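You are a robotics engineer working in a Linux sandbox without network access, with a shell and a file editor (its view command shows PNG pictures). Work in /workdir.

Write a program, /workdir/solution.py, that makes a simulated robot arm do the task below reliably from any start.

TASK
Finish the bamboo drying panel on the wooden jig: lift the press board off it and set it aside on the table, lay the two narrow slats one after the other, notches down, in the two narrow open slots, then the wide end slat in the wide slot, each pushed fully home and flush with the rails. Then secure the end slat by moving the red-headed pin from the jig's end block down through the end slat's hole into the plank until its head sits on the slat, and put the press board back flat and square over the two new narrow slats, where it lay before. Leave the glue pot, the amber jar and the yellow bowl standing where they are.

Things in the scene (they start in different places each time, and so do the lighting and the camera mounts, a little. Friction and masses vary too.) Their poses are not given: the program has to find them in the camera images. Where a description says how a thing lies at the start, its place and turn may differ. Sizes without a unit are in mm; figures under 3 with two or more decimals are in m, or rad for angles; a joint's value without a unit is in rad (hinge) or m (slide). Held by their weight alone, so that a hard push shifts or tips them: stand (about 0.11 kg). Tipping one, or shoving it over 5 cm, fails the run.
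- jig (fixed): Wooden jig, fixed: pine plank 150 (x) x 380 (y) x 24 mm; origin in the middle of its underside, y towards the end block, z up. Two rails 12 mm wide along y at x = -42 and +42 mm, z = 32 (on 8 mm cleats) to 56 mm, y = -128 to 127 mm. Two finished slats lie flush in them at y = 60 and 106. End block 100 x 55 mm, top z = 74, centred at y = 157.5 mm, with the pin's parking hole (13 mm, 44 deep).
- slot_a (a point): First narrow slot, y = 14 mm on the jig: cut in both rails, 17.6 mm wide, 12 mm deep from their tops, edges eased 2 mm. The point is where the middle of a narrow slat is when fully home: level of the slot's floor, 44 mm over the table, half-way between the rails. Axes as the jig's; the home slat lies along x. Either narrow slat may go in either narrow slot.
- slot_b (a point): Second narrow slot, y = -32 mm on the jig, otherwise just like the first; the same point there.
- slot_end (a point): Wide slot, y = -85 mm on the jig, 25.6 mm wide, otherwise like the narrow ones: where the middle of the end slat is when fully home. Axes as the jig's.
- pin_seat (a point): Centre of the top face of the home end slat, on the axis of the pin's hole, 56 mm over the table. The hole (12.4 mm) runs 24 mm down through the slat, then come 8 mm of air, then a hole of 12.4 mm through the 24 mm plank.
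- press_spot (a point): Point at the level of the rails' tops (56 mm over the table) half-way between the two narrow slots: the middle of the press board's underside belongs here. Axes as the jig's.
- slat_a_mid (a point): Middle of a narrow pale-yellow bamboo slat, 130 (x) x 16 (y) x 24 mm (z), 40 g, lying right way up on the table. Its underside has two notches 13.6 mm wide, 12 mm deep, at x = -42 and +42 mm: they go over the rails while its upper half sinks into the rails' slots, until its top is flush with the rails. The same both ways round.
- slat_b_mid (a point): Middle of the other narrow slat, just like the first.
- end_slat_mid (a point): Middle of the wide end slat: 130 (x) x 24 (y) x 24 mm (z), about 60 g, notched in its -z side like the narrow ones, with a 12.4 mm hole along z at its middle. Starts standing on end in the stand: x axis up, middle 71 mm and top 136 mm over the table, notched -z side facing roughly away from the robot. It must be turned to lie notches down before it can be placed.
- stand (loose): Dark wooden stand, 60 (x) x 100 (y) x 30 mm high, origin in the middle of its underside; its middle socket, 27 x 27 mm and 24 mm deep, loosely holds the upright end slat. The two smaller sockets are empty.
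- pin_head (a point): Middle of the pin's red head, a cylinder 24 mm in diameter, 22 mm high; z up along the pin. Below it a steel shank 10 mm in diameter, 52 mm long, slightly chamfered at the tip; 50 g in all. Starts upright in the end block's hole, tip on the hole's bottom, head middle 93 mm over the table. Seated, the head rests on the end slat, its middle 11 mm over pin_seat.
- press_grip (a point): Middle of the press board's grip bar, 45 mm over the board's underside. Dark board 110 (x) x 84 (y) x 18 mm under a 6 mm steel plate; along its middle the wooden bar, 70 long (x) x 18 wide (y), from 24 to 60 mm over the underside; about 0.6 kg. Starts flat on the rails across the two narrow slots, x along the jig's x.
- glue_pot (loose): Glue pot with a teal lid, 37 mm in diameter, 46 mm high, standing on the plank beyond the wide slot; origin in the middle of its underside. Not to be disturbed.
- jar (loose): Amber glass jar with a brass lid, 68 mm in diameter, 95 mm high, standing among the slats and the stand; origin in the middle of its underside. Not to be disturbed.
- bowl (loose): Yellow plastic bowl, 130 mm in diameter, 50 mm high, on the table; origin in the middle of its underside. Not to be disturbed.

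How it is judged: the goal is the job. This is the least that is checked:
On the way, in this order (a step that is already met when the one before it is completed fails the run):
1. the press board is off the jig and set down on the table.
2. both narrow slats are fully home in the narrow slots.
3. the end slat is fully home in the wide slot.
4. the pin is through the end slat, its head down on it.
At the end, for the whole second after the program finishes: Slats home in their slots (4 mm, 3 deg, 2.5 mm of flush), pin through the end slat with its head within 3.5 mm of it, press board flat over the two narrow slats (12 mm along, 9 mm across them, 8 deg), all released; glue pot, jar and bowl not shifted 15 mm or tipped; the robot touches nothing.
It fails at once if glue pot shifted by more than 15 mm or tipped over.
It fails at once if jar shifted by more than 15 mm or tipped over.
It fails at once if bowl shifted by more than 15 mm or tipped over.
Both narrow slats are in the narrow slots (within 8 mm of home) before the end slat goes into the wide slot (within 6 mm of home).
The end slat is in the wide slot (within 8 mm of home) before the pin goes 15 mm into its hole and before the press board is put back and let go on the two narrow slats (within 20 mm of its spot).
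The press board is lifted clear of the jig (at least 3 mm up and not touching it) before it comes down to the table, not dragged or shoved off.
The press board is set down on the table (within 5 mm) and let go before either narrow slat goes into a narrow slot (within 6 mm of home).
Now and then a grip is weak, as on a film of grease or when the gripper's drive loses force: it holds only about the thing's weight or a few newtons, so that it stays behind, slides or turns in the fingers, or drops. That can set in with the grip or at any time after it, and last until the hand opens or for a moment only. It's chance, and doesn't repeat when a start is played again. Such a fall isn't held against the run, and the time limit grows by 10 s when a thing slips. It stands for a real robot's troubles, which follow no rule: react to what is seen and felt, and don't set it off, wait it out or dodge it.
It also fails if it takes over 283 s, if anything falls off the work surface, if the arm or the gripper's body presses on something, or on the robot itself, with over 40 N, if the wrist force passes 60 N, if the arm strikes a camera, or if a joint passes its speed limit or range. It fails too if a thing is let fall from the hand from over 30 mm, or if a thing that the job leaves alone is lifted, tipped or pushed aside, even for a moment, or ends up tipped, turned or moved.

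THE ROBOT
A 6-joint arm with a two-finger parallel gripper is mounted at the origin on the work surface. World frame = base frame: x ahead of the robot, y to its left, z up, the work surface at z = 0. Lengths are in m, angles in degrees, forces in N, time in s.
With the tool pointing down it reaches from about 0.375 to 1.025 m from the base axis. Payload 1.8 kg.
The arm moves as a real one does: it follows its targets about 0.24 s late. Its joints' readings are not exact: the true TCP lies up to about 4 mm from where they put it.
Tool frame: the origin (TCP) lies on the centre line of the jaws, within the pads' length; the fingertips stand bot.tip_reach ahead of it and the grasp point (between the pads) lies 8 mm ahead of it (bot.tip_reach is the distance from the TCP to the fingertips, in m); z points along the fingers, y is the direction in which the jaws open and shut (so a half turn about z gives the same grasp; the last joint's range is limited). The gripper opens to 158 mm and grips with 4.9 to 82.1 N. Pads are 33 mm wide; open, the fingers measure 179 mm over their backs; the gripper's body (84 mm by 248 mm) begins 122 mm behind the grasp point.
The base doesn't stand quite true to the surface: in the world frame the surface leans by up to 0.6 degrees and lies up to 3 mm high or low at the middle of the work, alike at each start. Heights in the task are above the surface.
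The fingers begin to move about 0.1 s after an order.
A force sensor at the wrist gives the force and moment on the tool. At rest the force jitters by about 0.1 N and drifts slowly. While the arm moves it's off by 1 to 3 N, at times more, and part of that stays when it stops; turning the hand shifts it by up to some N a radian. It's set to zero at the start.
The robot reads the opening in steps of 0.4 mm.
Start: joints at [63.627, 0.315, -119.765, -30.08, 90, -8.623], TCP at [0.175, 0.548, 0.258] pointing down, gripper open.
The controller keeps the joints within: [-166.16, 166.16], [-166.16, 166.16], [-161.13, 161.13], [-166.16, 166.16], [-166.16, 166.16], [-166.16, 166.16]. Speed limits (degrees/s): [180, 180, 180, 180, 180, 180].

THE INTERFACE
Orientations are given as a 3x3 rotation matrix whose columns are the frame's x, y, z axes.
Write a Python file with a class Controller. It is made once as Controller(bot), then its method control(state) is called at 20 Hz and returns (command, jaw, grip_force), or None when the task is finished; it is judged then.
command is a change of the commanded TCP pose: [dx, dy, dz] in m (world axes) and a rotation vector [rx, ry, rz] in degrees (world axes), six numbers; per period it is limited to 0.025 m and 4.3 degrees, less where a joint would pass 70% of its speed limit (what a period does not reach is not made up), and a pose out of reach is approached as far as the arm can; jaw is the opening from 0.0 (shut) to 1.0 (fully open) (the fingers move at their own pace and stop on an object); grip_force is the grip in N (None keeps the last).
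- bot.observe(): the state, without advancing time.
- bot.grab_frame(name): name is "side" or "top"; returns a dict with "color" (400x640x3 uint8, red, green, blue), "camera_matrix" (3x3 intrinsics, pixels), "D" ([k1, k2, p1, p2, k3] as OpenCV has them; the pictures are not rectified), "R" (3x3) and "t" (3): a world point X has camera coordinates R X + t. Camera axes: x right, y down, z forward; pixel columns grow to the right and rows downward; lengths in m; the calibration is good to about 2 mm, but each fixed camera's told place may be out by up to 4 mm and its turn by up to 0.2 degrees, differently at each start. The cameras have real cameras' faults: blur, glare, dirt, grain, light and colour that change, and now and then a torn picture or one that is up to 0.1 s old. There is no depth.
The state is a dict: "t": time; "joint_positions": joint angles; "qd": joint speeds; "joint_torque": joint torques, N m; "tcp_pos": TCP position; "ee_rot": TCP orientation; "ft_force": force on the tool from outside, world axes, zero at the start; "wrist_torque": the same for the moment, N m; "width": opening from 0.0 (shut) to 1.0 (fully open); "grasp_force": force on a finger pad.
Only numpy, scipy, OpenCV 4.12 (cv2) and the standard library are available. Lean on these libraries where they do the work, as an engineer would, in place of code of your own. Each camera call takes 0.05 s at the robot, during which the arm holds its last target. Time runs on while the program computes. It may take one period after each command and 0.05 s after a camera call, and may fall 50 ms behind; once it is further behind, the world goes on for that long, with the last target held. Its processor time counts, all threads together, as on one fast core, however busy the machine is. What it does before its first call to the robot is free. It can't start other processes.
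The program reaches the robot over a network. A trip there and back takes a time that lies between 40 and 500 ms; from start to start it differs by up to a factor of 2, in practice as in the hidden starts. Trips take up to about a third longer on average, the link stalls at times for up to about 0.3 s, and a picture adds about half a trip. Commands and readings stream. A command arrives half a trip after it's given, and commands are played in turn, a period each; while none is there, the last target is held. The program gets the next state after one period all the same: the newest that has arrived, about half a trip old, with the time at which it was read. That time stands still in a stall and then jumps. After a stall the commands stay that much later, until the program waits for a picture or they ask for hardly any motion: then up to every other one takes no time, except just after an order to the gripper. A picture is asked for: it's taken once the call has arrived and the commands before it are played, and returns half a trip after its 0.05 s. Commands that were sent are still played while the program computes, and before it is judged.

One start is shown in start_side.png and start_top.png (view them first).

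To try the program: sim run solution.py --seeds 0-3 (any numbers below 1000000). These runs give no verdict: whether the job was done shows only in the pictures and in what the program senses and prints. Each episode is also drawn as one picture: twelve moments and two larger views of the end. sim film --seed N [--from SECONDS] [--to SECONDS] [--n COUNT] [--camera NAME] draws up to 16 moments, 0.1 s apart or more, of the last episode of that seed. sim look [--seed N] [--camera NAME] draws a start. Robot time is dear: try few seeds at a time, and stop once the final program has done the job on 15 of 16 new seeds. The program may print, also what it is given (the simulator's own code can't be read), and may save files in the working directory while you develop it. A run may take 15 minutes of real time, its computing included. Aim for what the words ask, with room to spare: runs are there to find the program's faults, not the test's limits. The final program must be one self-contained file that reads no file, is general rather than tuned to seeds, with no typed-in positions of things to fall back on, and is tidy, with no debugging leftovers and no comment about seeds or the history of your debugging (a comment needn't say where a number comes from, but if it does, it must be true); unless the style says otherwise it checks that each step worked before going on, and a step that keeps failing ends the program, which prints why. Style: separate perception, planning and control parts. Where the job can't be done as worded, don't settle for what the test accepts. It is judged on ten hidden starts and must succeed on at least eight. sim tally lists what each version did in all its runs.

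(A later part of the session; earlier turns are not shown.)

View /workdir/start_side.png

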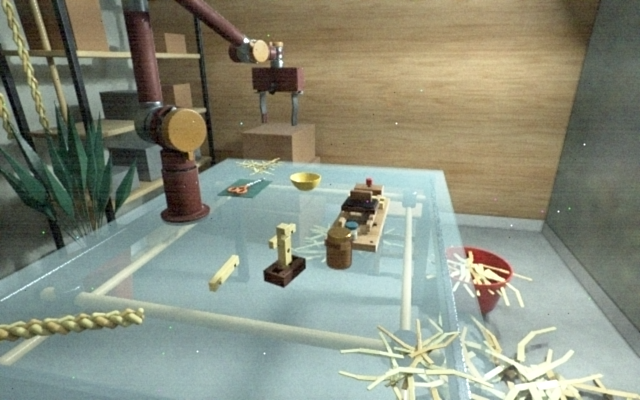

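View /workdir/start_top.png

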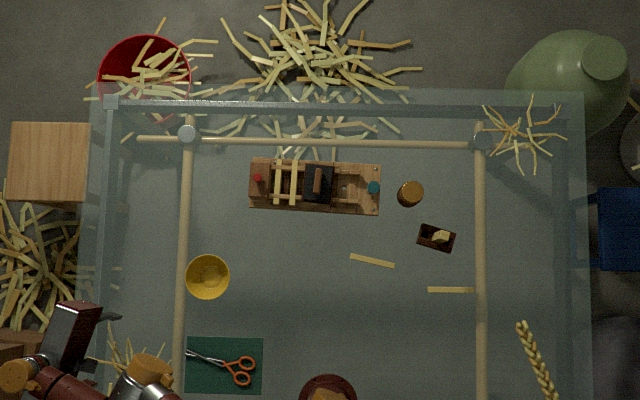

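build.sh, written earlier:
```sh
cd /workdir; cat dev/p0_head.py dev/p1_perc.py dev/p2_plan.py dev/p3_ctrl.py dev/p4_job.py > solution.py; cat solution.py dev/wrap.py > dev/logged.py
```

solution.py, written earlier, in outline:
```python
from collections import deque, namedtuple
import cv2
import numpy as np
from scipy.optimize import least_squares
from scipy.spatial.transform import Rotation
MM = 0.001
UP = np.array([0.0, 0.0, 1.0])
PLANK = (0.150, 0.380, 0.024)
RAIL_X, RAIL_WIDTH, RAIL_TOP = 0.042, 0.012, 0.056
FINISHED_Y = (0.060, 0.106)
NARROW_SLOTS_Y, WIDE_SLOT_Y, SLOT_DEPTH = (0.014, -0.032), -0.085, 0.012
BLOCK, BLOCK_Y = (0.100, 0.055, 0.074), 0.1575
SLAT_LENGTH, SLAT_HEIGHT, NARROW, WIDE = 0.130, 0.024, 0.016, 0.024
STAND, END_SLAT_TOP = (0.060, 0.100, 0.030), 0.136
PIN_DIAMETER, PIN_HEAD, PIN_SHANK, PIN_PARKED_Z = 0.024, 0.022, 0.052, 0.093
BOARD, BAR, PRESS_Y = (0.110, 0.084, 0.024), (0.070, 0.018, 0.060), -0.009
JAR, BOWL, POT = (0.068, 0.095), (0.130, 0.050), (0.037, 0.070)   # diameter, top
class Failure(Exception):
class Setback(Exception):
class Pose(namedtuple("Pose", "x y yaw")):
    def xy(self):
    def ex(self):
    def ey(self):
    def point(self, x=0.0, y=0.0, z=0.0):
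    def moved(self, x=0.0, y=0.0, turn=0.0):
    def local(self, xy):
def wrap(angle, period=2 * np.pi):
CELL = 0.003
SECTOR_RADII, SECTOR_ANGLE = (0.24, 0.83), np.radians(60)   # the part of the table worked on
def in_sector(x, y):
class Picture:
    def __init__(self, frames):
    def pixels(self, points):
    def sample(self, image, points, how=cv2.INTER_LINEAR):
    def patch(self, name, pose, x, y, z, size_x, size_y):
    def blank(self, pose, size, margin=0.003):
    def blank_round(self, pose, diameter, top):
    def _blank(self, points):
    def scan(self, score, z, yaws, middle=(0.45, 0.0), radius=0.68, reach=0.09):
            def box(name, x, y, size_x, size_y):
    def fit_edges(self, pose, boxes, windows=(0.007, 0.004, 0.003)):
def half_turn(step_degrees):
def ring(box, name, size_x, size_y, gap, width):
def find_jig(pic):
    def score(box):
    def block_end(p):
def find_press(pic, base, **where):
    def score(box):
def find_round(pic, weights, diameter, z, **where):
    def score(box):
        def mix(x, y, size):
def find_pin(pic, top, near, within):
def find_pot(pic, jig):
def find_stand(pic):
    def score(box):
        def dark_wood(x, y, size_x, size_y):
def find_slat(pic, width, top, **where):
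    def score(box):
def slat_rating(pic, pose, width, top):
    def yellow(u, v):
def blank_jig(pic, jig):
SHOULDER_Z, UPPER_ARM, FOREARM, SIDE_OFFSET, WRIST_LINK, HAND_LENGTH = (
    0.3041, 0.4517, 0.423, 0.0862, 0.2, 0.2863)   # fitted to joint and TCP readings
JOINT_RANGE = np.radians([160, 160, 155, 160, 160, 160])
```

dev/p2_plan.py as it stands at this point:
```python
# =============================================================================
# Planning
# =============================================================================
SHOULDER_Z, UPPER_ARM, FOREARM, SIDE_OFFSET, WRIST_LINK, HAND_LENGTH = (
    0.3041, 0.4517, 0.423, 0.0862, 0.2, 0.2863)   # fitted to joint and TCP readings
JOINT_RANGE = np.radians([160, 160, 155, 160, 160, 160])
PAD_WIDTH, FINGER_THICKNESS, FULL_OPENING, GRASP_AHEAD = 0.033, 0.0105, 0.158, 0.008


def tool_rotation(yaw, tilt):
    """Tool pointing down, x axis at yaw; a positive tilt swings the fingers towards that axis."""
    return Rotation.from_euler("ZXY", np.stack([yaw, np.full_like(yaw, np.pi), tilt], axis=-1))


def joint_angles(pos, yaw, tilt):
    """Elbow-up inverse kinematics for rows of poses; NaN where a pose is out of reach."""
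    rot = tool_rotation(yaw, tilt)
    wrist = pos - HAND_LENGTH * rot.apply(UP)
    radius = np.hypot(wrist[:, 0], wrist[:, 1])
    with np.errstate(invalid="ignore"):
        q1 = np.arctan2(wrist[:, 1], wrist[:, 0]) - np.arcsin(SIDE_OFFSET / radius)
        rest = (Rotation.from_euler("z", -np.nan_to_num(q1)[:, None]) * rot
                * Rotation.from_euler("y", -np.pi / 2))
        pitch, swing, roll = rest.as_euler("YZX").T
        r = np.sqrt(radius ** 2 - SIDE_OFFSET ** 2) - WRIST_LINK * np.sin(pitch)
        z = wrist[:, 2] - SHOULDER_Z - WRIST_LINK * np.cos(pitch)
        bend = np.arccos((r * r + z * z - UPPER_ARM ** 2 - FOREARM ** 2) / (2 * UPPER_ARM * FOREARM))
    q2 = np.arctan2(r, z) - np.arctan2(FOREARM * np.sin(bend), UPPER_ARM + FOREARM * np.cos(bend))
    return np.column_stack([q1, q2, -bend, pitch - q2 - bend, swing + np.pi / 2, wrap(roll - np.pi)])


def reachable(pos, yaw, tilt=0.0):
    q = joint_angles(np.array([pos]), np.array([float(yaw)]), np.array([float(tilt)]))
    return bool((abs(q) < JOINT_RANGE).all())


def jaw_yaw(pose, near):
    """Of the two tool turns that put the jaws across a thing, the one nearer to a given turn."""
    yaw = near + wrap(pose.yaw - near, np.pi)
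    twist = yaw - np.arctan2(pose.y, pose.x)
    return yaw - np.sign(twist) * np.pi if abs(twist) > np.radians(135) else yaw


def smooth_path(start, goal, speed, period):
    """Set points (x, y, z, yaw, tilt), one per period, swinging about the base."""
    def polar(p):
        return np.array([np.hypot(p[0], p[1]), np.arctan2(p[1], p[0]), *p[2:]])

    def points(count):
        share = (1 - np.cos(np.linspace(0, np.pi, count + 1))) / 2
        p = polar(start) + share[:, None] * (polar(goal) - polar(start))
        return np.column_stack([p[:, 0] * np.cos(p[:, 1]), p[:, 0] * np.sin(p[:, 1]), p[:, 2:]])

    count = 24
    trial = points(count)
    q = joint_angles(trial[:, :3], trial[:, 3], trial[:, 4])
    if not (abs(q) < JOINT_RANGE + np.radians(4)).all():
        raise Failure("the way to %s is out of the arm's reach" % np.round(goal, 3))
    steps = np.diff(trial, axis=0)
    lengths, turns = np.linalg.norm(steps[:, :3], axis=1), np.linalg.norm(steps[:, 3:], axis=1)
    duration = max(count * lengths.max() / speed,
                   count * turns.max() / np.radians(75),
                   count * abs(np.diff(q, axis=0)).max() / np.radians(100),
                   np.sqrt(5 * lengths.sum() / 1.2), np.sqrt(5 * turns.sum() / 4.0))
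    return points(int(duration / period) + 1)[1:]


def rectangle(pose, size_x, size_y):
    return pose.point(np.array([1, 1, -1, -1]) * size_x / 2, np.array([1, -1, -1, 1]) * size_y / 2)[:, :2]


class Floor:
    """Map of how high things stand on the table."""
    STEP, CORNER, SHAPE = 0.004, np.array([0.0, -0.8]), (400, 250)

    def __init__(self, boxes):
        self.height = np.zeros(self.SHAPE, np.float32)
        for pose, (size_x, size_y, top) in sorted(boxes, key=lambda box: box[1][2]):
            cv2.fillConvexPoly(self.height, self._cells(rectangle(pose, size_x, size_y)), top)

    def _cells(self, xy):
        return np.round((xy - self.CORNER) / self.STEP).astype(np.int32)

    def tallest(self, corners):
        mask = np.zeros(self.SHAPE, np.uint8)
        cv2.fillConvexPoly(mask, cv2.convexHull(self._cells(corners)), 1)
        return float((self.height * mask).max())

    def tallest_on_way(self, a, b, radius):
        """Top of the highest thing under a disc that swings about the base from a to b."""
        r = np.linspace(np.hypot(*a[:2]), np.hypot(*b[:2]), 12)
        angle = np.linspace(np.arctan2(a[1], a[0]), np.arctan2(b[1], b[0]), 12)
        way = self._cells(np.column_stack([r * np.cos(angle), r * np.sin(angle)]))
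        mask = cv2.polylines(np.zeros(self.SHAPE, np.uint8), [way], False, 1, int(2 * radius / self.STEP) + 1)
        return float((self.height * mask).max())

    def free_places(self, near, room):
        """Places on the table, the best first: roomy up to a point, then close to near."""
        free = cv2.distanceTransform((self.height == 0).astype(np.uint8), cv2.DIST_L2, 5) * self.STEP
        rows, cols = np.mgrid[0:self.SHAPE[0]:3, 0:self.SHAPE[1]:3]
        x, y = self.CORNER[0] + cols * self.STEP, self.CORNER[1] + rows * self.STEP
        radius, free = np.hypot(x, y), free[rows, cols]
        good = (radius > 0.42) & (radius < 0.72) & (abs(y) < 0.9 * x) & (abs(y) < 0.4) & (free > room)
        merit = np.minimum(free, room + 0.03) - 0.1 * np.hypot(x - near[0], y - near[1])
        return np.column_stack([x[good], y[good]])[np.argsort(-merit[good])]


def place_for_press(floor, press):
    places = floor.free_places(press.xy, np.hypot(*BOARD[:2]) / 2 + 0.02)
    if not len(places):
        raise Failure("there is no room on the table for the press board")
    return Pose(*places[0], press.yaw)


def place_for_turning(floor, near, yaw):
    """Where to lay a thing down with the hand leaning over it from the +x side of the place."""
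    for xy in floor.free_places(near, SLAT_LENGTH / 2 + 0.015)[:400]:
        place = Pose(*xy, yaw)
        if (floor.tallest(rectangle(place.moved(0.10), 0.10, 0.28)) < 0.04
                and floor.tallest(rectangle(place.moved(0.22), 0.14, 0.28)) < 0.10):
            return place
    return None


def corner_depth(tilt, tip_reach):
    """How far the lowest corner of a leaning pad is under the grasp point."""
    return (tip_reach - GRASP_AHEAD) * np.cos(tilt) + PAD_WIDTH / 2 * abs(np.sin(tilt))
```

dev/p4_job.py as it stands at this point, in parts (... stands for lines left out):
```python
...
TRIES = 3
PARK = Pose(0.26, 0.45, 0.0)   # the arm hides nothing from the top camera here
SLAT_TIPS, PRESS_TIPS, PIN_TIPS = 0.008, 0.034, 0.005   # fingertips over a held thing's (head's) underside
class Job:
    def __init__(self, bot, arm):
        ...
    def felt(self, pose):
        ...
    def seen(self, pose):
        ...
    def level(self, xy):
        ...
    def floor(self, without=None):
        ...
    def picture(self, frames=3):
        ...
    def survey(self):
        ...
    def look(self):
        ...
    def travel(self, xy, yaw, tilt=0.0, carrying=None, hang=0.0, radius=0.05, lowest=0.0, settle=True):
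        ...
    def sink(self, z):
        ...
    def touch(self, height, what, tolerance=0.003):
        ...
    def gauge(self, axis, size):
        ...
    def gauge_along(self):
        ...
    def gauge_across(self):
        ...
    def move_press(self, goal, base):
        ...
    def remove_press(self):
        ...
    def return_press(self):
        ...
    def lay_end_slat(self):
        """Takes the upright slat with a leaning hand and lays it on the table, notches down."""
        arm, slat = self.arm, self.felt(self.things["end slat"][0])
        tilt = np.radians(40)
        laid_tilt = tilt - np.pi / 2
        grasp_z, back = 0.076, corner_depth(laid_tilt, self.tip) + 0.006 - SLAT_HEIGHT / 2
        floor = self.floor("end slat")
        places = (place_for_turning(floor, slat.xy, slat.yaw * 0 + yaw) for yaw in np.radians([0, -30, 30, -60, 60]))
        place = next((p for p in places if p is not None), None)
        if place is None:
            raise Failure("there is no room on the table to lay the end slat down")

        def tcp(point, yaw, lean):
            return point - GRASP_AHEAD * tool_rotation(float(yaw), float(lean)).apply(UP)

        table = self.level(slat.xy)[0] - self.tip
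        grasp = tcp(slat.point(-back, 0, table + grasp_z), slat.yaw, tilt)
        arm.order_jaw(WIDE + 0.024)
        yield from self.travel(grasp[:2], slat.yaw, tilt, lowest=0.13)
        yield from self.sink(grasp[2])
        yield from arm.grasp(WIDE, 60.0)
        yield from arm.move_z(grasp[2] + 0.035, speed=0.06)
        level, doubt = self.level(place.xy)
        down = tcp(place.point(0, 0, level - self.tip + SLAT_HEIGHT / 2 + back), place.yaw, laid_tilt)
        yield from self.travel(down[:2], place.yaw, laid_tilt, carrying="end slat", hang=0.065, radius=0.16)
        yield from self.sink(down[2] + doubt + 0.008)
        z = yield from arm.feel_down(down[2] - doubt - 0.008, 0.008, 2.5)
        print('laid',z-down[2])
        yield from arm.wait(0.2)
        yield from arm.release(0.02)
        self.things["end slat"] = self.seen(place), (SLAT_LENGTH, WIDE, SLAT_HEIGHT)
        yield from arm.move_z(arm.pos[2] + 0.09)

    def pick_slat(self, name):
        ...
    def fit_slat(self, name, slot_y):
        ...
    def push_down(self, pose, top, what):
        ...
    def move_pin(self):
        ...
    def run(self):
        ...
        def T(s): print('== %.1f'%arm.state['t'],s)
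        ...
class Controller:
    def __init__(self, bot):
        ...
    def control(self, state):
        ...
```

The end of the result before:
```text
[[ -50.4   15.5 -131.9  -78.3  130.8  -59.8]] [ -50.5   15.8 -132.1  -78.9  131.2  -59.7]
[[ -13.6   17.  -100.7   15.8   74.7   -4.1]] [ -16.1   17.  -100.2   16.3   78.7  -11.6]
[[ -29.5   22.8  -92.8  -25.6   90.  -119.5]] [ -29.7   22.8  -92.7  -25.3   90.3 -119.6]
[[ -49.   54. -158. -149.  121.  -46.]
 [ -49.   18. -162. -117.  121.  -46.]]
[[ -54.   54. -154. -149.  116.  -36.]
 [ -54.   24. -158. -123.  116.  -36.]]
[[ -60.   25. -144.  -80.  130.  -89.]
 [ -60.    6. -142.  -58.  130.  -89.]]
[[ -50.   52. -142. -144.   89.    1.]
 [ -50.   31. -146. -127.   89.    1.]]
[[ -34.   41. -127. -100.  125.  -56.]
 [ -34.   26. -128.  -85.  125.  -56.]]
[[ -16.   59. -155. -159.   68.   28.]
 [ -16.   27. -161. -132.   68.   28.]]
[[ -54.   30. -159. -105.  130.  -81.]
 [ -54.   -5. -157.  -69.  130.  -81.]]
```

```bash
cd /workdir; python3 - <<'E'
s=open('dev/p2_plan.py').read()
s=s.replace("np.full_like(yaw, np.pi)","np.full(np.shape(yaw), np.pi)")
a=s.index("def reachable"); b=s.index("def jaw_yaw")
s=s[:a]+'''def comfortable(pos, yaw, tilt=0.0):
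    """Whether the arm reaches a pose without folding up close to itself."""
    q = joint_angles(np.array([pos]), np.array([yaw]), np.array([tilt]))
    return bool((abs(q) < np.radians([150, 90, 152, 125, 150, 150])).all())


def tcp_for(grasp_point, yaw, tilt):
    return grasp_point - GRASP_AHEAD * tool_rotation(yaw, tilt).apply(UP)


'''+s[b:]
a=s.index("def place_for_turning"); b=s.index("def corner_depth")
s=s[:a]+'''def hand_clears(floor, pose, z, tilt):
    """Whether a leaning hand with its grasp point at height z over pose keeps off everything."""
    for behind, half_depth, width in ((0.05, 0.02, 0.08), (0.09, 0.02, 0.08), (0.122, 0.042, 0.27),
                                      (0.17, 0.042, 0.27), (0.22, 0.042, 0.27), (0.29, 0.055, 0.14)):
        x = -behind * np.sin(tilt) - np.sign(tilt) * half_depth * np.cos(tilt)
        underside = z + behind * np.cos(tilt) - half_depth * abs(np.sin(tilt))
        if floor.tallest(rectangle(pose.moved(x), 0.07, width)) > underside - 0.012:
            return False
    return True


def plan_quarter_turn(floor, thing, z, laid_z):
    """A lean for taking a thing at height z, and a place to lay it down turned a quarter forwards."""
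    places = floor.free_places(thing.xy, SLAT_LENGTH / 2 + 0.015)[:1200:4]
    for tilt in np.radians([40, 35, 30, 25, 20, 15]):
        if not (all(comfortable(thing.point(-0.02, 0, z + up), thing.yaw, tilt) for up in (0.0, 0.1))
                and hand_clears(floor, thing, z, tilt)):
            continue
        for xy in places:
            for turn in np.radians([0, 30, -30]):
                place = Pose(*xy, np.arctan2(xy[1], xy[0]) + turn)
                if (hand_clears(floor, place, laid_z, tilt - np.pi / 2)
                        and comfortable(place.point(z=laid_z), place.yaw, tilt - np.pi / 2)):
                    return tilt, place
    raise Failure("there is no room to turn the thing over")


'''+s[b:]
s=s.replace('''        mask = np.zeros(self.SHAPE, np.uint8)
        cv2.fillConvexPoly(mask, cv2.convexHull(self._cells(corners)), 1)
        return float((self.height * mask).max())''','''        mask = cv2.fillConvexPoly(np.zeros(self.SHAPE, np.uint8), self._cells(corners), 1)
        return cv2.minMaxLoc(self.height, mask)[1]''').replace("return float((self.height * mask).max())","return cv2.minMaxLoc(self.height, mask)[1]")
open('dev/p2_plan.py','w').write(s)
s=open('dev/p4_job.py').read()
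a=s.index("        tilt = np.radians(40)"); b=s.index("        table = self.level(slat.xy)")
s=s[:a]+'''        grasp_z = 0.076
        tilt, place = plan_quarter_turn(self.floor("end slat"), slat, grasp_z, 0.025)
        print('turn',np.degrees(tilt),place)
        laid_tilt = tilt - np.pi / 2
        back = corner_depth(laid_tilt, self.tip) + 0.006 - SLAT_HEIGHT / 2
'''+s[b:]
s=s.replace("= tcp(","= tcp_for(").replace("hang=0.065, radius=0.16)","hang=0.065, radius=0.1, lowest=0.1)").replace("arm.pos[2] + 0.09","arm.pos[2] + 0.12")
open('dev/p4_job.py','w').write(s)
E
sh dev/build.sh; sim run dev/logged.py --seeds 1
```

```text
seed 1: ran (162.93 s, 1.99 s of it while the program computed)
  peaks (forces smoothed over 0.04 s; joint_speed as a share of its limit): {'wrist_N': 41.85, 'joint_speed': 0.53}
  printed:
    == 2.8 gauge
    gauge 0.0631469597162402 -9.914058550463166 -0.010505233687016955
    gauge 0.05539206992652648 -0.7734006150850027 -0.0004737031395723725
    == 14.7 press
    press down -0.0008349437537815974
    == 28.7 gauge
    gauge 0.09601292120597923 2.019775823803852 0.00016432222265225536
    shift [ 0.00307358 -0.01054121]
    == 35.2 lay
    turn 40.0 Pose(x=np.float64(0.684), y=np.float64(-0.22399999999999998), yaw=np.float64(-0.3164781955175906))
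    laid -0.0028956802761593986
    == 53.7 slat 1
    slat 1 try 0.0 0.0 -1.0 [ 1.1 -0.2]
    slat 1 pushed -0.1
    == 74.5 slat 2
    slat 2 try 0.0 0.0 -1.4 [ 0.8 -0.3]
    slat 2 pushed -0.4
    == 94.5 look
    0.2363618165254593 (np.float64(-0.007595482617177432), np.float64(0.0011912004573456244))
    0.9421253204345703 (np.float64(0.0056178571533212224), np.float64(-0.0015089475512235636))
    == 98.1 end
    end slat try 0.0 0.0 -1.8 [ 0.3 -0.1]
    end slat pushed -0.7
    == 120.9 pin
    pin try -1.0 [ 0.7 -0.4]
    pin pushed -0.7
    == 143.3 press
    press down -0.0007599924546485629
    == 157.1 look
    0.8219513893127441 (np.float64(0.005494665785366886), np.float64(-0.009501179415676679))
    log 218087
seed 1 drawn, picture: /workdir/pics/film_14_1.png
1 run
```

View /workdir/pics/film_14_1.png

```bash
cd /workdir; cat > dev/seg.py <<'E'
import pickle,numpy as np,sys,itertools
np.set_printoptions(suppress=True,precision=1,linewidth=200)
L,P=pickle.load(open('data/run_%s.pkl'%sys.argv[1],'rb'))
if len(sys.argv)>2:
    a,b=map(float,sys.argv[2:4]); k=int(sys.argv[4]) if len(sys.argv)>4 else 1
    for l in L[::k]:
        if a<=l['t']<=b: print('%.2f'%l['t'],l['tag'][-28:],l['cp']*1e3,(l['tcp_pos']-l['cp'])*1e3,l['ft_force'],(l['wrist_torque']*100).round(),'%.1f %.1f %.1f'%(l['jaw']*1e3,l['width']*158,l['grasp_force']))
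else:
    for tag,g in itertools.groupby(L,lambda l:l['tag']):
        g=list(g); print('%6.1f %4.1f'%(g[0]['t'],len(g)*.05),tag,'F%.0f'%max(np.linalg.norm(l['ft_force']-g[0]['ft_force']) for l in g))
E
python3 dev/seg.py 218087
```

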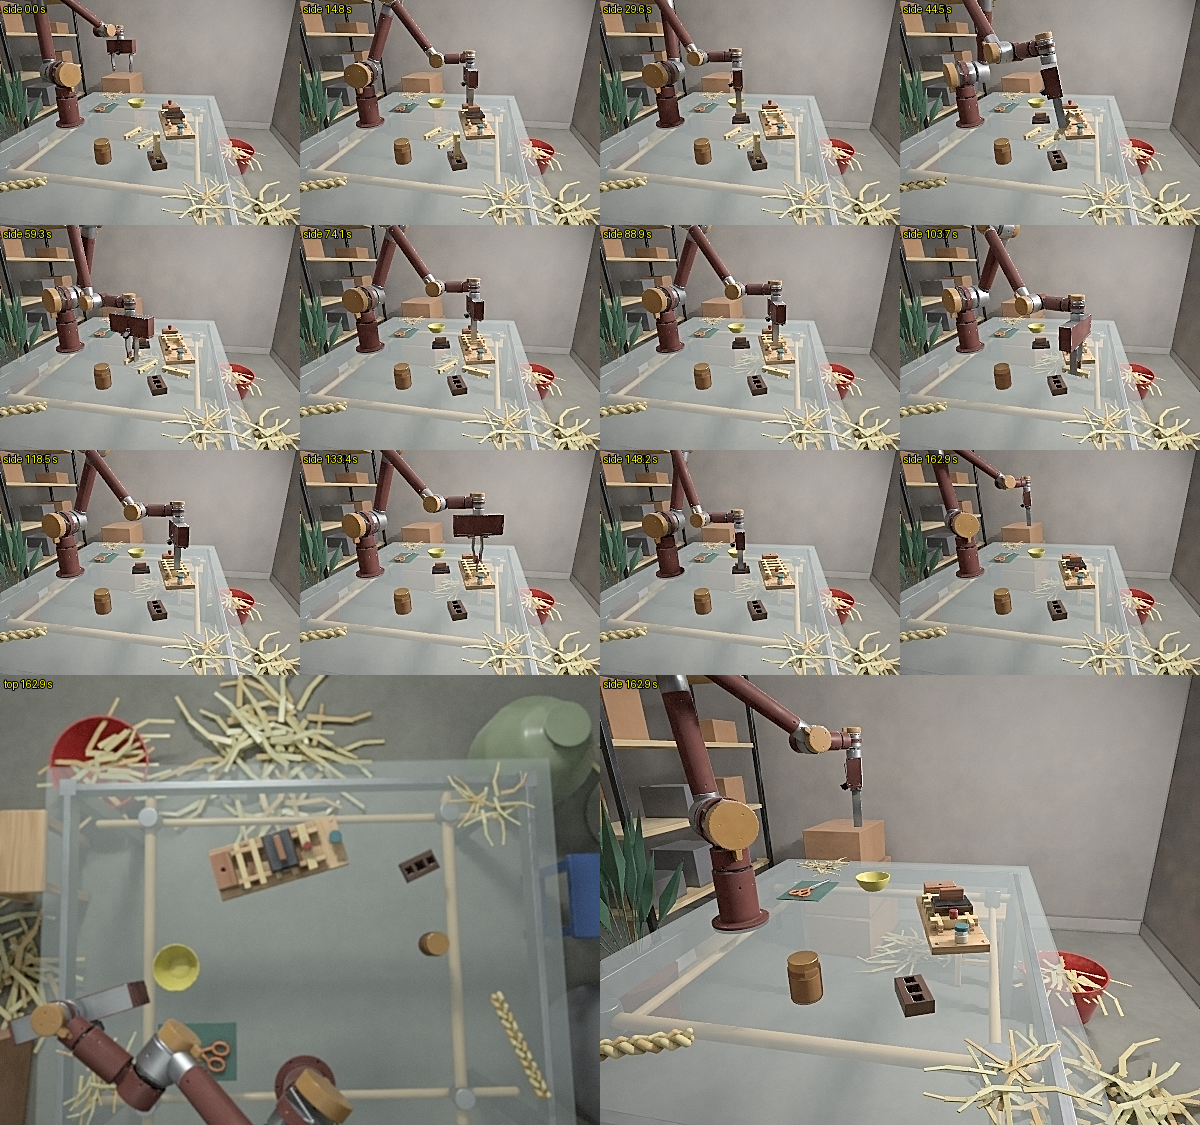

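```text
   0.0  0.2 wait F0
   2.8  2.1 gauge_along/travel/move F7
   4.9  0.4 gauge_along/travel/settle F2
   5.3  0.5 gauge_along/sink/move_z/move F2
   5.8  1.0 gauge_along/sink/settle F4
   6.8  2.7 gauge_along/feel_down F1
   9.4  0.2 gauge_along/sink/move_z/move F15
   9.6  1.0 gauge_along/sink/settle F23
  10.6  1.2 gauge_along/gauge/squeeze F14
  11.7  0.2 gauge_along/gauge/squeeze/wait F0
  12.0  0.2 gauge_along/gauge/move F0
  12.2  0.2 gauge_along/gauge/await_jaw F3
  12.4  1.0 gauge_along/gauge/settle F7
  13.4  0.7 gauge_along/gauge/squeeze F1
  14.0  0.2 gauge_along/gauge/squeeze/wait F0
  14.3  0.1 gauge_along/gauge/move F0
  14.3  0.3 gauge_along/gauge/await_jaw F1
  14.7  0.6 remove_press/move_press/travel/move_z/move F10
  15.2  0.3 remove_press/move_press/travel/settle F1
  15.5  0.9 remove_press/move_press/travel/move F3
  16.4  0.5 remove_press/move_press/travel/settle F3
  16.9  0.5 remove_press/move_press/sink/move_z/move F2
  17.4  1.0 remove_press/move_press/sink/settle F3
  18.3  1.3 remove_press/move_press/touch/feel_down F0
  19.6  0.2 remove_press/move_press/move_z/move F7
  19.9  0.6 remove_press/move_press/grasp/squeeze F9
  20.4  0.2 remove_press/move_press/grasp/squeeze/wait F2
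  20.7  0.4 remove_press/move_press/travel/move_z/move F3
  21.1  0.2 remove_press/move_press/travel/settle F2
  21.2  1.0 remove_press/move_press/travel/move F5
  22.2  0.6 remove_press/move_press/travel/settle F2
  22.8  2.0 remove_press/move_press/travel/await_jaw F1
  24.8  0.6 remove_press/move_press/sink/move_z/move F3
  25.3  1.1 remove_press/move_press/sink/settle F4
  26.4  1.8 remove_press/move_press/feel_down F5
  28.1  0.2 remove_press/move_press/wait F10
  28.3  0.4 remove_press/move_press/release/set_jaw/await_jaw F15
  28.7  0.5 gauge_across/travel/move_z/move F2
  29.2  0.4 gauge_across/travel/settle F3
  29.6  1.9 gauge_across/travel/move F9
  31.5  0.4 gauge_across/travel/settle F2
  31.9  0.5 gauge_across/sink/move_z/move F2
  32.4  1.0 gauge_across/sink/settle F2
  33.4  1.2 gauge_across/gauge/squeeze F0
  34.6  0.2 gauge_across/gauge/squeeze/wait F4
  34.9  0.1 gauge_across/gauge/move F0
  34.9  0.3 gauge_across/gauge/await_jaw F3
  35.2  0.7 lay_end_slat/travel/move_z/move F15
  35.9  0.4 lay_end_slat/travel/settle F2
  36.2  2.3 lay_end_slat/travel/move F10
  38.5  0.4 lay_end_slat/travel/settle F3
  38.9  0.8 lay_end_slat/sink/move_z/move F3
  39.6  1.0 lay_end_slat/sink/settle F2
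  40.6  0.7 lay_end_slat/grasp/squeeze F0
  41.3  0.2 lay_end_slat/grasp/squeeze/wait F0
  41.5  1.0 lay_end_slat/move_z/move F2
  42.5  0.5 lay_end_slat/travel/move_z/move F3
  43.0  0.3 lay_end_slat/travel/settle F3
  43.3  2.2 lay_end_slat/travel/move F5
  45.5  0.2 lay_end_slat/travel/settle F1
  45.8  2.0 lay_end_slat/travel/await_jaw F1
  47.8  1.1 lay_end_slat/sink/move_z/move F2
  48.8  0.9 lay_end_slat/sink/settle F1
  49.7  2.6 lay_end_slat/feel_down F2
  52.3  0.2 lay_end_slat/wait F5
  52.5  0.5 lay_end_slat/release/set_jaw/await_jaw F11
  53.0  0.8 lay_end_slat/move_z/move F3
  53.7  2.1 fit_slat/pick_slat/travel/move F3
  55.8  0.5 fit_slat/pick_slat/travel/settle F2
  56.3  0.4 fit_slat/pick_slat/sink/move_z/move F1
  56.7  1.0 fit_slat/pick_slat/sink/settle F2
  57.6  1.6 fit_slat/pick_slat/touch/feel_down F1
  59.2  0.2 fit_slat/pick_slat/move_z/move F23
  59.4  0.6 fit_slat/pick_slat/grasp/squeeze F44
  60.0  0.3 fit_slat/pick_slat/grasp/squeeze/wait F1
  60.2  0.6 fit_slat/travel/move_z/move F2
  60.8  0.3 fit_slat/travel/settle F2
  61.1  1.2 fit_slat/travel/move F6
  62.3  0.5 fit_slat/travel/settle F2
  62.9  2.0 fit_slat/travel/await_jaw F1
  64.8  0.3 fit_slat/sink/move_z/move F0
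  65.1  0.9 fit_slat/sink/settle F2
  66.0  4.2 fit_slat/feel_down F5
  70.2  0.2 fit_slat/wait F16
  70.4  0.4 fit_slat/release/set_jaw/await_jaw F26
  70.8  0.4 fit_slat/push_down/move_z/move F4
  71.2  0.4 fit_slat/push_down/settle F3
  71.5  0.5 fit_slat/push_down/set_jaw/await_jaw F1
  72.0  0.2 fit_slat/push_down/sink/move_z/move F0
  72.2  1.0 fit_slat/push_down/sink/settle F1
  73.1  1.1 fit_slat/push_down/feel_down F8
  74.2  0.3 fit_slat/push_down/move_z/move F16
  74.5  1.2 fit_slat/pick_slat/travel/move F34
  75.7  0.7 fit_slat/pick_slat/travel/settle F3
  76.3  0.6 fit_slat/pick_slat/sink/move_z/move F3
  76.9  1.0 fit_slat/pick_slat/sink/settle F2
  77.9  1.2 fit_slat/pick_slat/touch/feel_down F1
  79.1  0.2 fit_slat/pick_slat/move_z/move F16
  79.3  0.6 fit_slat/pick_slat/grasp/squeeze F31
  79.8  0.2 fit_slat/pick_slat/grasp/squeeze/wait F1
  80.1  0.7 fit_slat/travel/move_z/move F2
  80.7  0.3 fit_slat/travel/settle F2
  81.0  1.1 fit_slat/travel/move F5
  82.1  0.5 fit_slat/travel/settle F6
  82.7  2.0 fit_slat/travel/await_jaw F1
  84.7  0.4 fit_slat/sink/move_z/move F1
  85.0  0.9 fit_slat/sink/settle F2
  85.9  4.2 fit_slat/feel_down F6
  90.2  0.2 fit_slat/wait F11
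  90.4  0.4 fit_slat/release/set_jaw/await_jaw F20
  90.8  0.4 fit_slat/push_down/move_z/move F4
  91.2  0.4 fit_slat/push_down/settle F2
  91.5  0.5 fit_slat/push_down/set_jaw/await_jaw F1
  92.0  0.2 fit_slat/push_down/sink/move_z/move F0
  92.2  1.0 fit_slat/push_down/sink/settle F1
  93.2  1.1 fit_slat/push_down/feel_down F5
  94.2  0.3 fit_slat/push_down/move_z/move F13
  94.5  0.8 look/travel/move_z/move F26
  95.3  0.4 look/travel/settle F3
  95.7  2.3 look/travel/move F3
  98.0  0.2 look/settle F2
  98.1  3.3 fit_slat/pick_slat/travel/move F5
 102.1  0.4 fit_slat/pick_slat/travel/settle F2
 102.5  1.0 fit_slat/pick_slat/sink/move_z/move F3
 103.4  1.0 fit_slat/pick_slat/sink/settle F2
 104.4  1.2 fit_slat/pick_slat/touch/feel_down F1
 105.5  0.2 fit_slat/pick_slat/move_z/move F8
 105.7  0.6 fit_slat/pick_slat/grasp/squeeze F22
 106.3  0.3 fit_slat/pick_slat/grasp/squeeze/wait F1
 106.6  0.7 fit_slat/travel/move_z/move F2
 107.2  0.3 fit_slat/travel/settle F2
 107.5  1.0 fit_slat/travel/move F4
 108.5  0.5 fit_slat/travel/settle F4
 108.9  2.0 fit_slat/travel/await_jaw F1
 110.9  0.4 fit_slat/sink/move_z/move F1
 111.3  0.9 fit_slat/sink/settle F3
 112.2  4.2 fit_slat/feel_down F6
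 116.4  0.2 fit_slat/wait F13
 116.6  0.4 fit_slat/release/set_jaw/await_jaw F31
 117.0  0.4 fit_slat/push_down/move_z/move F6
 117.4  0.4 fit_slat/push_down/settle F4
 117.7  0.5 fit_slat/push_down/set_jaw/await_jaw F1
 118.2  0.2 fit_slat/push_down/sink/move_z/move F0
 118.4  1.1 fit_slat/push_down/sink/settle F2
 119.5  1.1 fit_slat/push_down/feel_down F7
 120.6  0.3 fit_slat/push_down/move_z/move F12
 120.9  0.5 move_pin/travel/move_z/move F25
 121.4  0.2 move_pin/travel/settle F3
 121.7  1.9 move_pin/travel/move F9
 123.6  0.4 move_pin/travel/settle F2
 123.9  0.5 move_pin/sink/move_z/move F3
 124.4  0.9 move_pin/sink/settle F4
 125.3  0.5 move_pin/grasp/squeeze F0
 125.8  0.2 move_pin/grasp/squeeze/wait F0
 126.0  1.1 move_pin/move_z/move F4
 127.1  0.2 move_pin/travel/move_z/move F2
 127.4  0.1 move_pin/travel/settle F0
 127.4  1.1 move_pin/travel/move F3
 128.5  0.5 move_pin/travel/settle F4
 129.0  2.1 move_pin/travel/await_jaw F1
 131.0  0.4 move_pin/sink/move_z/move F1
 131.4  0.9 move_pin/sink/settle F2
 132.3  6.4 move_pin/feel_down F4
 138.7  0.2 move_pin/wait F17
 139.0  0.4 move_pin/release/set_jaw/await_jaw F31
 139.3  0.4 move_pin/push_down/move_z/move F5
 139.7  0.4 move_pin/push_down/settle F3
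 140.1  0.5 move_pin/push_down/set_jaw/await_jaw F1
 140.5  0.2 move_pin/push_down/sink/move_z/move F0
 140.8  0.9 move_pin/push_down/sink/settle F1
 141.7  1.3 move_pin/push_down/feel_down F9
 143.0  0.3 move_pin/push_down/move_z/move F6
 143.3  1.9 return_press/move_press/travel/move F19
 145.2  0.4 return_press/move_press/travel/settle F2
 145.6  0.6 return_press/move_press/sink/move_z/move F2
 146.1  1.0 return_press/move_press/sink/settle F3
 147.1  1.1 return_press/move_press/touch/feel_down F1
 148.2  0.2 return_press/move_press/move_z/move F8
 148.4  0.6 return_press/move_press/grasp/squeeze F17
 149.0  0.3 return_press/move_press/grasp/squeeze/wait F2
 149.3  0.7 return_press/move_press/travel/move_z/move F6
 150.0  0.4 return_press/move_press/travel/settle F3
 150.3  1.0 return_press/move_press/travel/move F3
 151.3  0.5 return_press/move_press/travel/settle F2
 151.8  1.9 return_press/move_press/travel/await_jaw F1
 153.8  0.4 return_press/move_press/sink/move_z/move F2
 154.2  1.0 return_press/move_press/sink/settle F4
 155.2  1.4 return_press/move_press/feel_down F4
 156.5  0.2 return_press/move_press/wait F5
 156.7  0.4 return_press/move_press/release/set_jaw/await_jaw F8
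 157.1  0.8 look/travel/move_z/move F3
 157.9  0.3 look/travel/settle F3
 158.2  2.2 look/travel/move F4
 160.4  0.4 look/settle F2
 160.7  0.1  F0
```

```bash
cd /workdir; python3 dev/seg.py 218087 58.8 60; echo; python3 dev/seg.py 218087 66.2 71 2; cat > dev/pz.py <<'E'
import pickle,sys
from solution import *
L,P=pickle.load(open('data/run_%s.pkl'%sys.argv[1],'rb'))
ts=sorted({t for t,n,f in P}); ims=[]
jig=find_jig(Picture([f for t,n,f in P if t==ts[0] and n=='top']))
for t0 in ts:
    fr=[f for t,n,f in P if t==t0 and n=='top']
    if not fr: continue
    pic=Picture(fr); im=np.median([f['color'] for f in fr],axis=0).astype(np.uint8)[:,:,::-1]
    k=3; im=cv2.resize(im,None,fx=k,fy=k,interpolation=2)
    for base,kw in ((.056,dict(middle=jig.xy,radius=.05)),(0,{})):
        r,p=find_press(pic,base,**kw); print(t0,base,round(r,2),np.round(p,4))
        for s,z in ((BAR,.06),(BOARD,.018)):
            Q=np.c_[rectangle(p,*s[:2]),[base+z]*4]
            if r>.5: cv2.polylines(im,[np.round(((pic.pixels(Q)+.5)*k-.5)*16).astype(np.int32)],True,(0,255,0),1,cv2.LINE_AA,4)
    ims.append(im[120*k:300*k,190*k:500*k])
cv2.imwrite('pics/z0.png',np.vstack(ims))
E
PYTHONPATH=. python3 dev/pz.py 218087
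```

View /workdir/pics/z0.png

```text
58.84 at/pick_slat/touch/feel_down [ 441.  -112.5   18.3] [-0.  -0.2  3.3] [-0.2 -0.3 -0. ] [-0.  1. -0.] 34.0 34.0 0.0
58.89 at/pick_slat/touch/feel_down [ 441.  -112.5   17.9] [ 0.  -0.2  3.3] [-0.1 -0.2  0.2] [-1.  0.  1.] 34.0 34.0 0.0
58.95 at/pick_slat/touch/feel_down [ 441.  -112.5   17.5] [ 0.  -0.2  3.3] [-0.4 -0.2  0.4] [-2.  0.  0.] 34.0 34.0 0.0
59.00 at/pick_slat/touch/feel_down [ 441.  -112.5   17.1] [-0.  -0.2  3.3] [-0.6 -0.5 -0.1] [-1.  0.  1.] 34.0 34.0 0.0
59.04 at/pick_slat/touch/feel_down [ 441.  -112.5   16.7] [ 0.  -0.2  3.3] [-0.5 -0.5  0.2] [-1.  0.  1.] 34.0 34.0 0.0
59.10 at/pick_slat/touch/feel_down [ 441.  -112.5   16.3] [ 0.  -0.2  3.3] [-0.7 -0.6  0.2] [-0.  1.  0.] 34.0 34.0 0.0
59.15 at/pick_slat/touch/feel_down [ 441.  -112.5   15.9] [-0.  -0.2  3.3] [-0.2 -0.3  0.3] [-1. -0.  0.] 34.0 34.0 0.0
59.19 t_slat/pick_slat/move_z/move [ 441.  -112.5   20.1] [ 0.  -0.2 -1.3] [-4.4  1.1 10.3] [ 71. 150.   7.] 34.0 34.0 5.1
59.25 t_slat/pick_slat/move_z/move [ 441.  -112.5   22.9] [ 0.1 -0.2 -4.1] [-8.9  3.  19.5] [123. 278.   8.] 34.0 34.0 9.7
59.30 t_slat/pick_slat/move_z/move [ 441.  -112.5   25.7] [ 0.1 -0.2 -6.9] [-12.    4.   26.2] [170. 373.   8.] 34.0 34.0 13.0
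59.33 t_slat/pick_slat/move_z/move [ 441.  -112.5   26.9] [ 0.1 -0.2 -8. ] [-14.    4.8  30.8] [197. 438.   9.] 34.0 34.0 15.3
59.39 slat/pick_slat/grasp/squeeze [ 441.  -112.5   26.9] [ 0.1 -0.2 -8. ] [-17.7   6.2  39.2] [249. 552.   7.] 31.5 34.3 19.4
59.44 slat/pick_slat/grasp/squeeze [ 441.  -112.5   26.9] [ 0.1 -0.2 -8. ] [-17.    5.9  38.1] [238. 530.   7.] 29.0 34.3 18.9
59.49 slat/pick_slat/grasp/squeeze [ 441.  -112.5   26.9] [ 0.1 -0.2 -8. ] [-15.3   5.4  34.8] [214. 478.   8.] 26.5 34.3 17.2
59.54 slat/pick_slat/grasp/squeeze [ 441.  -112.5   26.9] [ 0.  -0.2 -7.9] [-3.1  0.9  5.7] [39. 86.  4.] 24.0 34.0 2.8
59.60 slat/pick_slat/grasp/squeeze [ 441.  -112.5   26.9] [-0.4 -0.3 -7. ] [-0.1 -0.9 -0.2] [-9. -2. -0.] 21.5 34.0 0.0
59.64 slat/pick_slat/grasp/squeeze [ 441.  -112.5   26.9] [-0.8  0.3 -5.9] [-0.5  0.6  0.6] [ 2.  5. -0.] 19.0 33.2 0.0
59.70 slat/pick_slat/grasp/squeeze [ 441.  -112.5   26.9] [-0.9  0.3 -4.4] [-0.4  0.3  0.3] [-0. -1. -0.] 16.5 31.0 0.0
59.75 slat/pick_slat/grasp/squeeze [ 441.  -112.5   26.9] [-1.   0.1 -3.2] [-0.6 -0.9  0.3] [-7.  2.  0.] 14.0 28.8 0.0
59.80 slat/pick_slat/grasp/squeeze [ 441.  -112.5   26.9] [-1.1  0.6 -2.5] [-0.4  0.3  0.2] [ 6. -1. -0.] 11.5 26.2 0.0
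59.84 slat/pick_slat/grasp/squeeze [ 441.  -112.5   26.9] [-1.3  0.4 -2. ] [-1.2 -0.4  0.1] [-4.  4.  0.] 9.0 24.4 0.0
59.89 slat/pick_slat/grasp/squeeze [ 441.  -112.5   26.9] [-1.2  0.4 -1.6] [-0.2 -0.3  0. ] [-3. -1.  0.] 6.5 21.8 0.0
59.95 pick_slat/grasp/squeeze/wait [ 441.  -112.5   26.9] [-1.3  0.6 -1.2] [-0.2 -0.4  0. ] [1. 0. 0.] 6.5 18.8 0.0
59.99 pick_slat/grasp/squeeze/wait [ 441.  -112.5   26.9] [-1.4  0.4 -1.1] [-0.4 -0.6 -0. ] [-3.  0. -0.] 6.5 16.6 0.0

66.20 fit_slat/feel_down [640.6  73.   86.4] [ 0.  -0.   2.1] [-5.7 -0.9 -0.2] [-2.  3. -1.] 6.5 15.9 60.0
66.29 fit_slat/feel_down [640.6  73.   85.6] [ 0.1 -0.   2.8] [-5.7 -0.9 -0. ] [-2.  2. -2.] 6.5 15.9 60.0
66.40 fit_slat/feel_down [640.6  73.   84.8] [ 0.1 -0.   3.1] [-5.6 -1.   0.1] [-2.  2. -1.] 6.5 15.9 60.0
66.50 fit_slat/feel_down [640.6  73.   84. ] [-0.  -0.   3.1] [-5.6 -1.1  0.1] [-2.  2. -2.] 6.5 15.9 60.0
66.58 fit_slat/feel_down [640.6  73.   83.2] [-0.  -0.   3.3] [-5.6 -0.8  0.2] [-2.  2. -1.] 6.5 15.9 60.0
66.70 fit_slat/feel_down [640.6  73.   82.4] [-0.  -0.   3.2] [-5.7 -0.9 -0.1] [-3.  2. -1.] 6.5 15.9 60.0
66.79 fit_slat/feel_down [640.6  73.   81.6] [-0.  -0.   3.3] [-5.9 -0.5 -0.1] [-2.  3. -1.] 6.5 15.9 60.0
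66.88 fit_slat/feel_down [640.6  73.   80.8] [ 0.  -0.   3.4] [-5.6 -1.  -0.2] [-2.  3. -2.] 6.5 15.9 60.0
66.99 fit_slat/feel_down [640.6  73.   80. ] [ 0.  -0.   3.3] [-5.6 -1.  -0.1] [-2.  2. -1.] 6.5 15.9 60.0
67.09 fit_slat/feel_down [640.6  73.   79.2] [-0.  -0.   3.3] [-5.7 -1.   0.2] [-1.  2. -1.] 6.5 15.9 60.0
67.19 fit_slat/feel_down [640.6  73.   78.4] [ 0.  -0.   3.3] [-5.4 -0.7 -0.1] [-2.  2. -2.] 6.5 15.9 60.0
67.30 fit_slat/feel_down [640.6  73.   77.6] [ 0.  -0.   3.3] [-5.9 -0.9  0.1] [-2.  2. -2.] 6.5 15.9 60.0
67.40 fit_slat/feel_down [640.6  73.   76.8] [ 0.  -0.   3.3] [-5.5 -0.9 -0.2] [-2.  3. -2.] 6.5 15.9 60.0
67.50 fit_slat/feel_down [640.6  73.   76. ] [ 0.  -0.   3.3] [-5.3 -0.8 -0.2] [-3.  2. -2.] 6.5 15.9 60.0
67.60 fit_slat/feel_down [640.6  73.   75.2] [-0.  -0.   3.3] [-5.9 -0.7 -0.1] [-2.  2. -2.] 6.5 15.9 60.0
67.70 fit_slat/feel_down [640.6  73.   74.4] [ 0.  -0.   3.3] [-5.7 -0.7 -0.1] [-2.  1. -1.] 6.5 15.9 60.0
67.80 fit_slat/feel_down [640.6  73.   73.6] [ 0.  -0.   3.3] [-5.5 -0.8 -0. ] [-2.  2. -1.] 6.5 15.9 60.0
67.89 fit_slat/feel_down [640.6  73.   72.8] [ 0.  -0.   3.3] [-5.5 -0.9  0.2] [-2.  2. -2.] 6.5 15.9 60.0
68.00 fit_slat/feel_down [640.6  73.   72. ] [ 0.  -0.   3.3] [-5.7 -0.8  0.1] [-2.  2. -1.] 6.5 15.9 60.0
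68.10 fit_slat/feel_down [640.6  73.   71.2] [ 0.  -0.   3.3] [-5.2 -1.1  0.2] [-2.  2. -1.] 6.5 15.9 60.0
68.18 fit_slat/feel_down [640.6  73.   70.4] [ 0.  -0.   3.4] [-5.4 -0.6  0.3] [-2.  2. -1.] 6.5 15.9 60.0
68.29 fit_slat/feel_down [640.6  73.   69.6] [ 0.  -0.   3.3] [-5.2 -1.2 -0.4] [-2.  3. -2.] 6.5 15.9 60.0
68.40 fit_slat/feel_down [640.6  73.   68.8] [ 0.  -0.   3.3] [-5.3 -0.8 -0.4] [-2.  2. -1.] 6.5 15.9 60.0
68.50 fit_slat/feel_down [640.6  73.   68. ] [ 0.  -0.   3.3] [-5.4 -0.7 -0. ] [-2.  2. -2.] 6.5 15.9 60.0
68.60 fit_slat/feel_down [640.6  73.   67.2] [ 0.  -0.   3.3] [-5.6 -0.9  0.2] [-3.  2. -2.] 6.5 15.9 60.0
68.68 fit_slat/feel_down [640.6  73.   66.4] [ 0.  -0.   3.4] [-5.7 -1.1  0. ] [-1.  2. -2.] 6.5 15.9 60.0
68.79 fit_slat/feel_down [640.6  73.   65.6] [ 0.  -0.   3.3] [-5.8 -1.   0.1] [-2.  2. -2.] 6.5 15.9 60.0
68.89 fit_slat/feel_down [640.6  73.   64.8] [ 0.  -0.   3.3] [-5.9 -1.   0.1] [-2.  2. -1.] 6.5 15.9 60.0
69.00 fit_slat/feel_down [640.6  73.   64. ] [ 0.  -0.   3.3] [-5.6 -0.7  0. ] [-2.  2. -2.] 6.5 15.9 60.0
69.10 fit_slat/feel_down [640.6  73.   63.2] [ 0.  -0.   3.3] [-5.8 -1.2 -0.2] [-2.  1. -2.] 6.5 15.9 60.0
69.19 fit_slat/feel_down [640.6  73.   62.4] [ 0.  -0.   3.3] [-5.6 -0.8  0. ] [-2.  2. -1.] 6.5 15.9 60.0
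69.29 fit_slat/feel_down [640.6  73.   61.6] [ 0.  -0.   3.3] [-5.7 -1.1 -0.1] [-2.  1. -2.] 6.5 15.9 60.0
69.40 fit_slat/feel_down [640.6  73.   60.8] [ 0.  -0.   3.3] [-5.8 -1.2 -0.1] [-2.  2. -1.] 6.5 15.9 60.0
69.50 fit_slat/feel_down [640.6  73.   60. ] [ 0.  -0.   3.3] [-5.9 -0.5 -0.1] [-2.  2. -1.] 6.5 15.9 60.0
69.59 fit_slat/feel_down [640.6  73.   59.2] [ 0.  -0.   3.3] [-5.9 -1.2 -0.1] [-2.  2. -1.] 6.5 15.9 60.0
69.70 fit_slat/feel_down [640.6  73.   58.4] [ 0.  -0.   3.3] [-5.6 -0.9 -0.2] [-3.  2. -2.] 6.5 15.9 60.0
69.79 fit_slat/feel_down [640.6  73.   57.6] [ 0.  -0.   3.3] [-5.8 -0.5 -0.1] [-2.  2. -1.] 6.5 15.9 60.0
69.89 fit_slat/feel_down [640.6  73.   56.8] [ 0.  -0.   3.3] [-5.8 -0.7 -0.3] [-2.  1. -1.] 6.5 15.9 60.0
69.99 fit_slat/feel_down [640.6  73.   56.2] [ 0.1 -0.   3.2] [-6.7 -0.7  3. ] [-2. 44. -3.] 6.5 15.9 60.0
70.09 fit_slat/feel_down [640.6  73.   55.8] [ 0.8 -0.   3.6] [-7.  -1.   5.3] [-1. 66. -5.] 6.5 15.9 60.0
70.19 fit_slat/wait [640.6  73.   59.5] [ 1.1  0.  -0.2] [-10.7  -0.6  11.6] [ -2. 188.  -9.] 6.5 15.9 60.0
70.30 fit_slat/wait [640.6  73.   59.5] [ 1.2  0.  -0.3] [-16.4  -0.6  19.6] [ -8. 366. -14.] 6.5 15.9 60.0
70.39 at/release/set_jaw/await_jaw [640.6  73.   59.5] [ 1.2  0.  -0.3] [-17.5  -0.6  21.4] [ -7. 393. -14.] 23.9 15.9 60.0
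70.50 at/release/set_jaw/await_jaw [640.6  73.   59.5] [ 1.2  0.  -0.3] [-17.3  -0.5  21.6] [ -8. 395. -14.] 23.9 15.9 60.0
70.59 at/release/set_jaw/await_jaw [640.6  73.   59.5] [ 1.2  0.  -0.3] [-17.3  -0.5  21.5] [ -8. 395. -13.] 23.9 15.9 60.0
70.70 at/release/set_jaw/await_jaw [640.6  73.   59.5] [ 0.  -0.2 -2.5] [-5.4 -0.7 -1.4] [-3. -3. -1.] 23.9 21.8 0.0
70.80 t_slat/push_down/move_z/move [640.6  73.   64.3] [ 0.9  0.5 -6.2] [-3.8  0.6  1.5] [ 10. -15.  -1.] 23.9 23.6 0.0
70.90 t_slat/push_down/move_z/move [640.6  73.   75.9] [ -0.7  -0.3 -19.3] [-5.6 -1.5 -0.9] [-6.  0. -2.] 23.9 24.0 0.0
71.00 t_slat/push_down/move_z/move [640.6  73.   87.6] [ -0.9   0.3 -30.3] [-5.3 -0.4 -0. ] [ 5. -2. -1.] 23.9 24.0 0.0
Traceback (most recent call last):
  File "/workdir/dev/pz.py", line 2, in <module>
    from solution import *
  File "/workdir/solution.py", line 14, in <module>
    import cv2
ModuleNotFoundError: No module named 'cv2'
```

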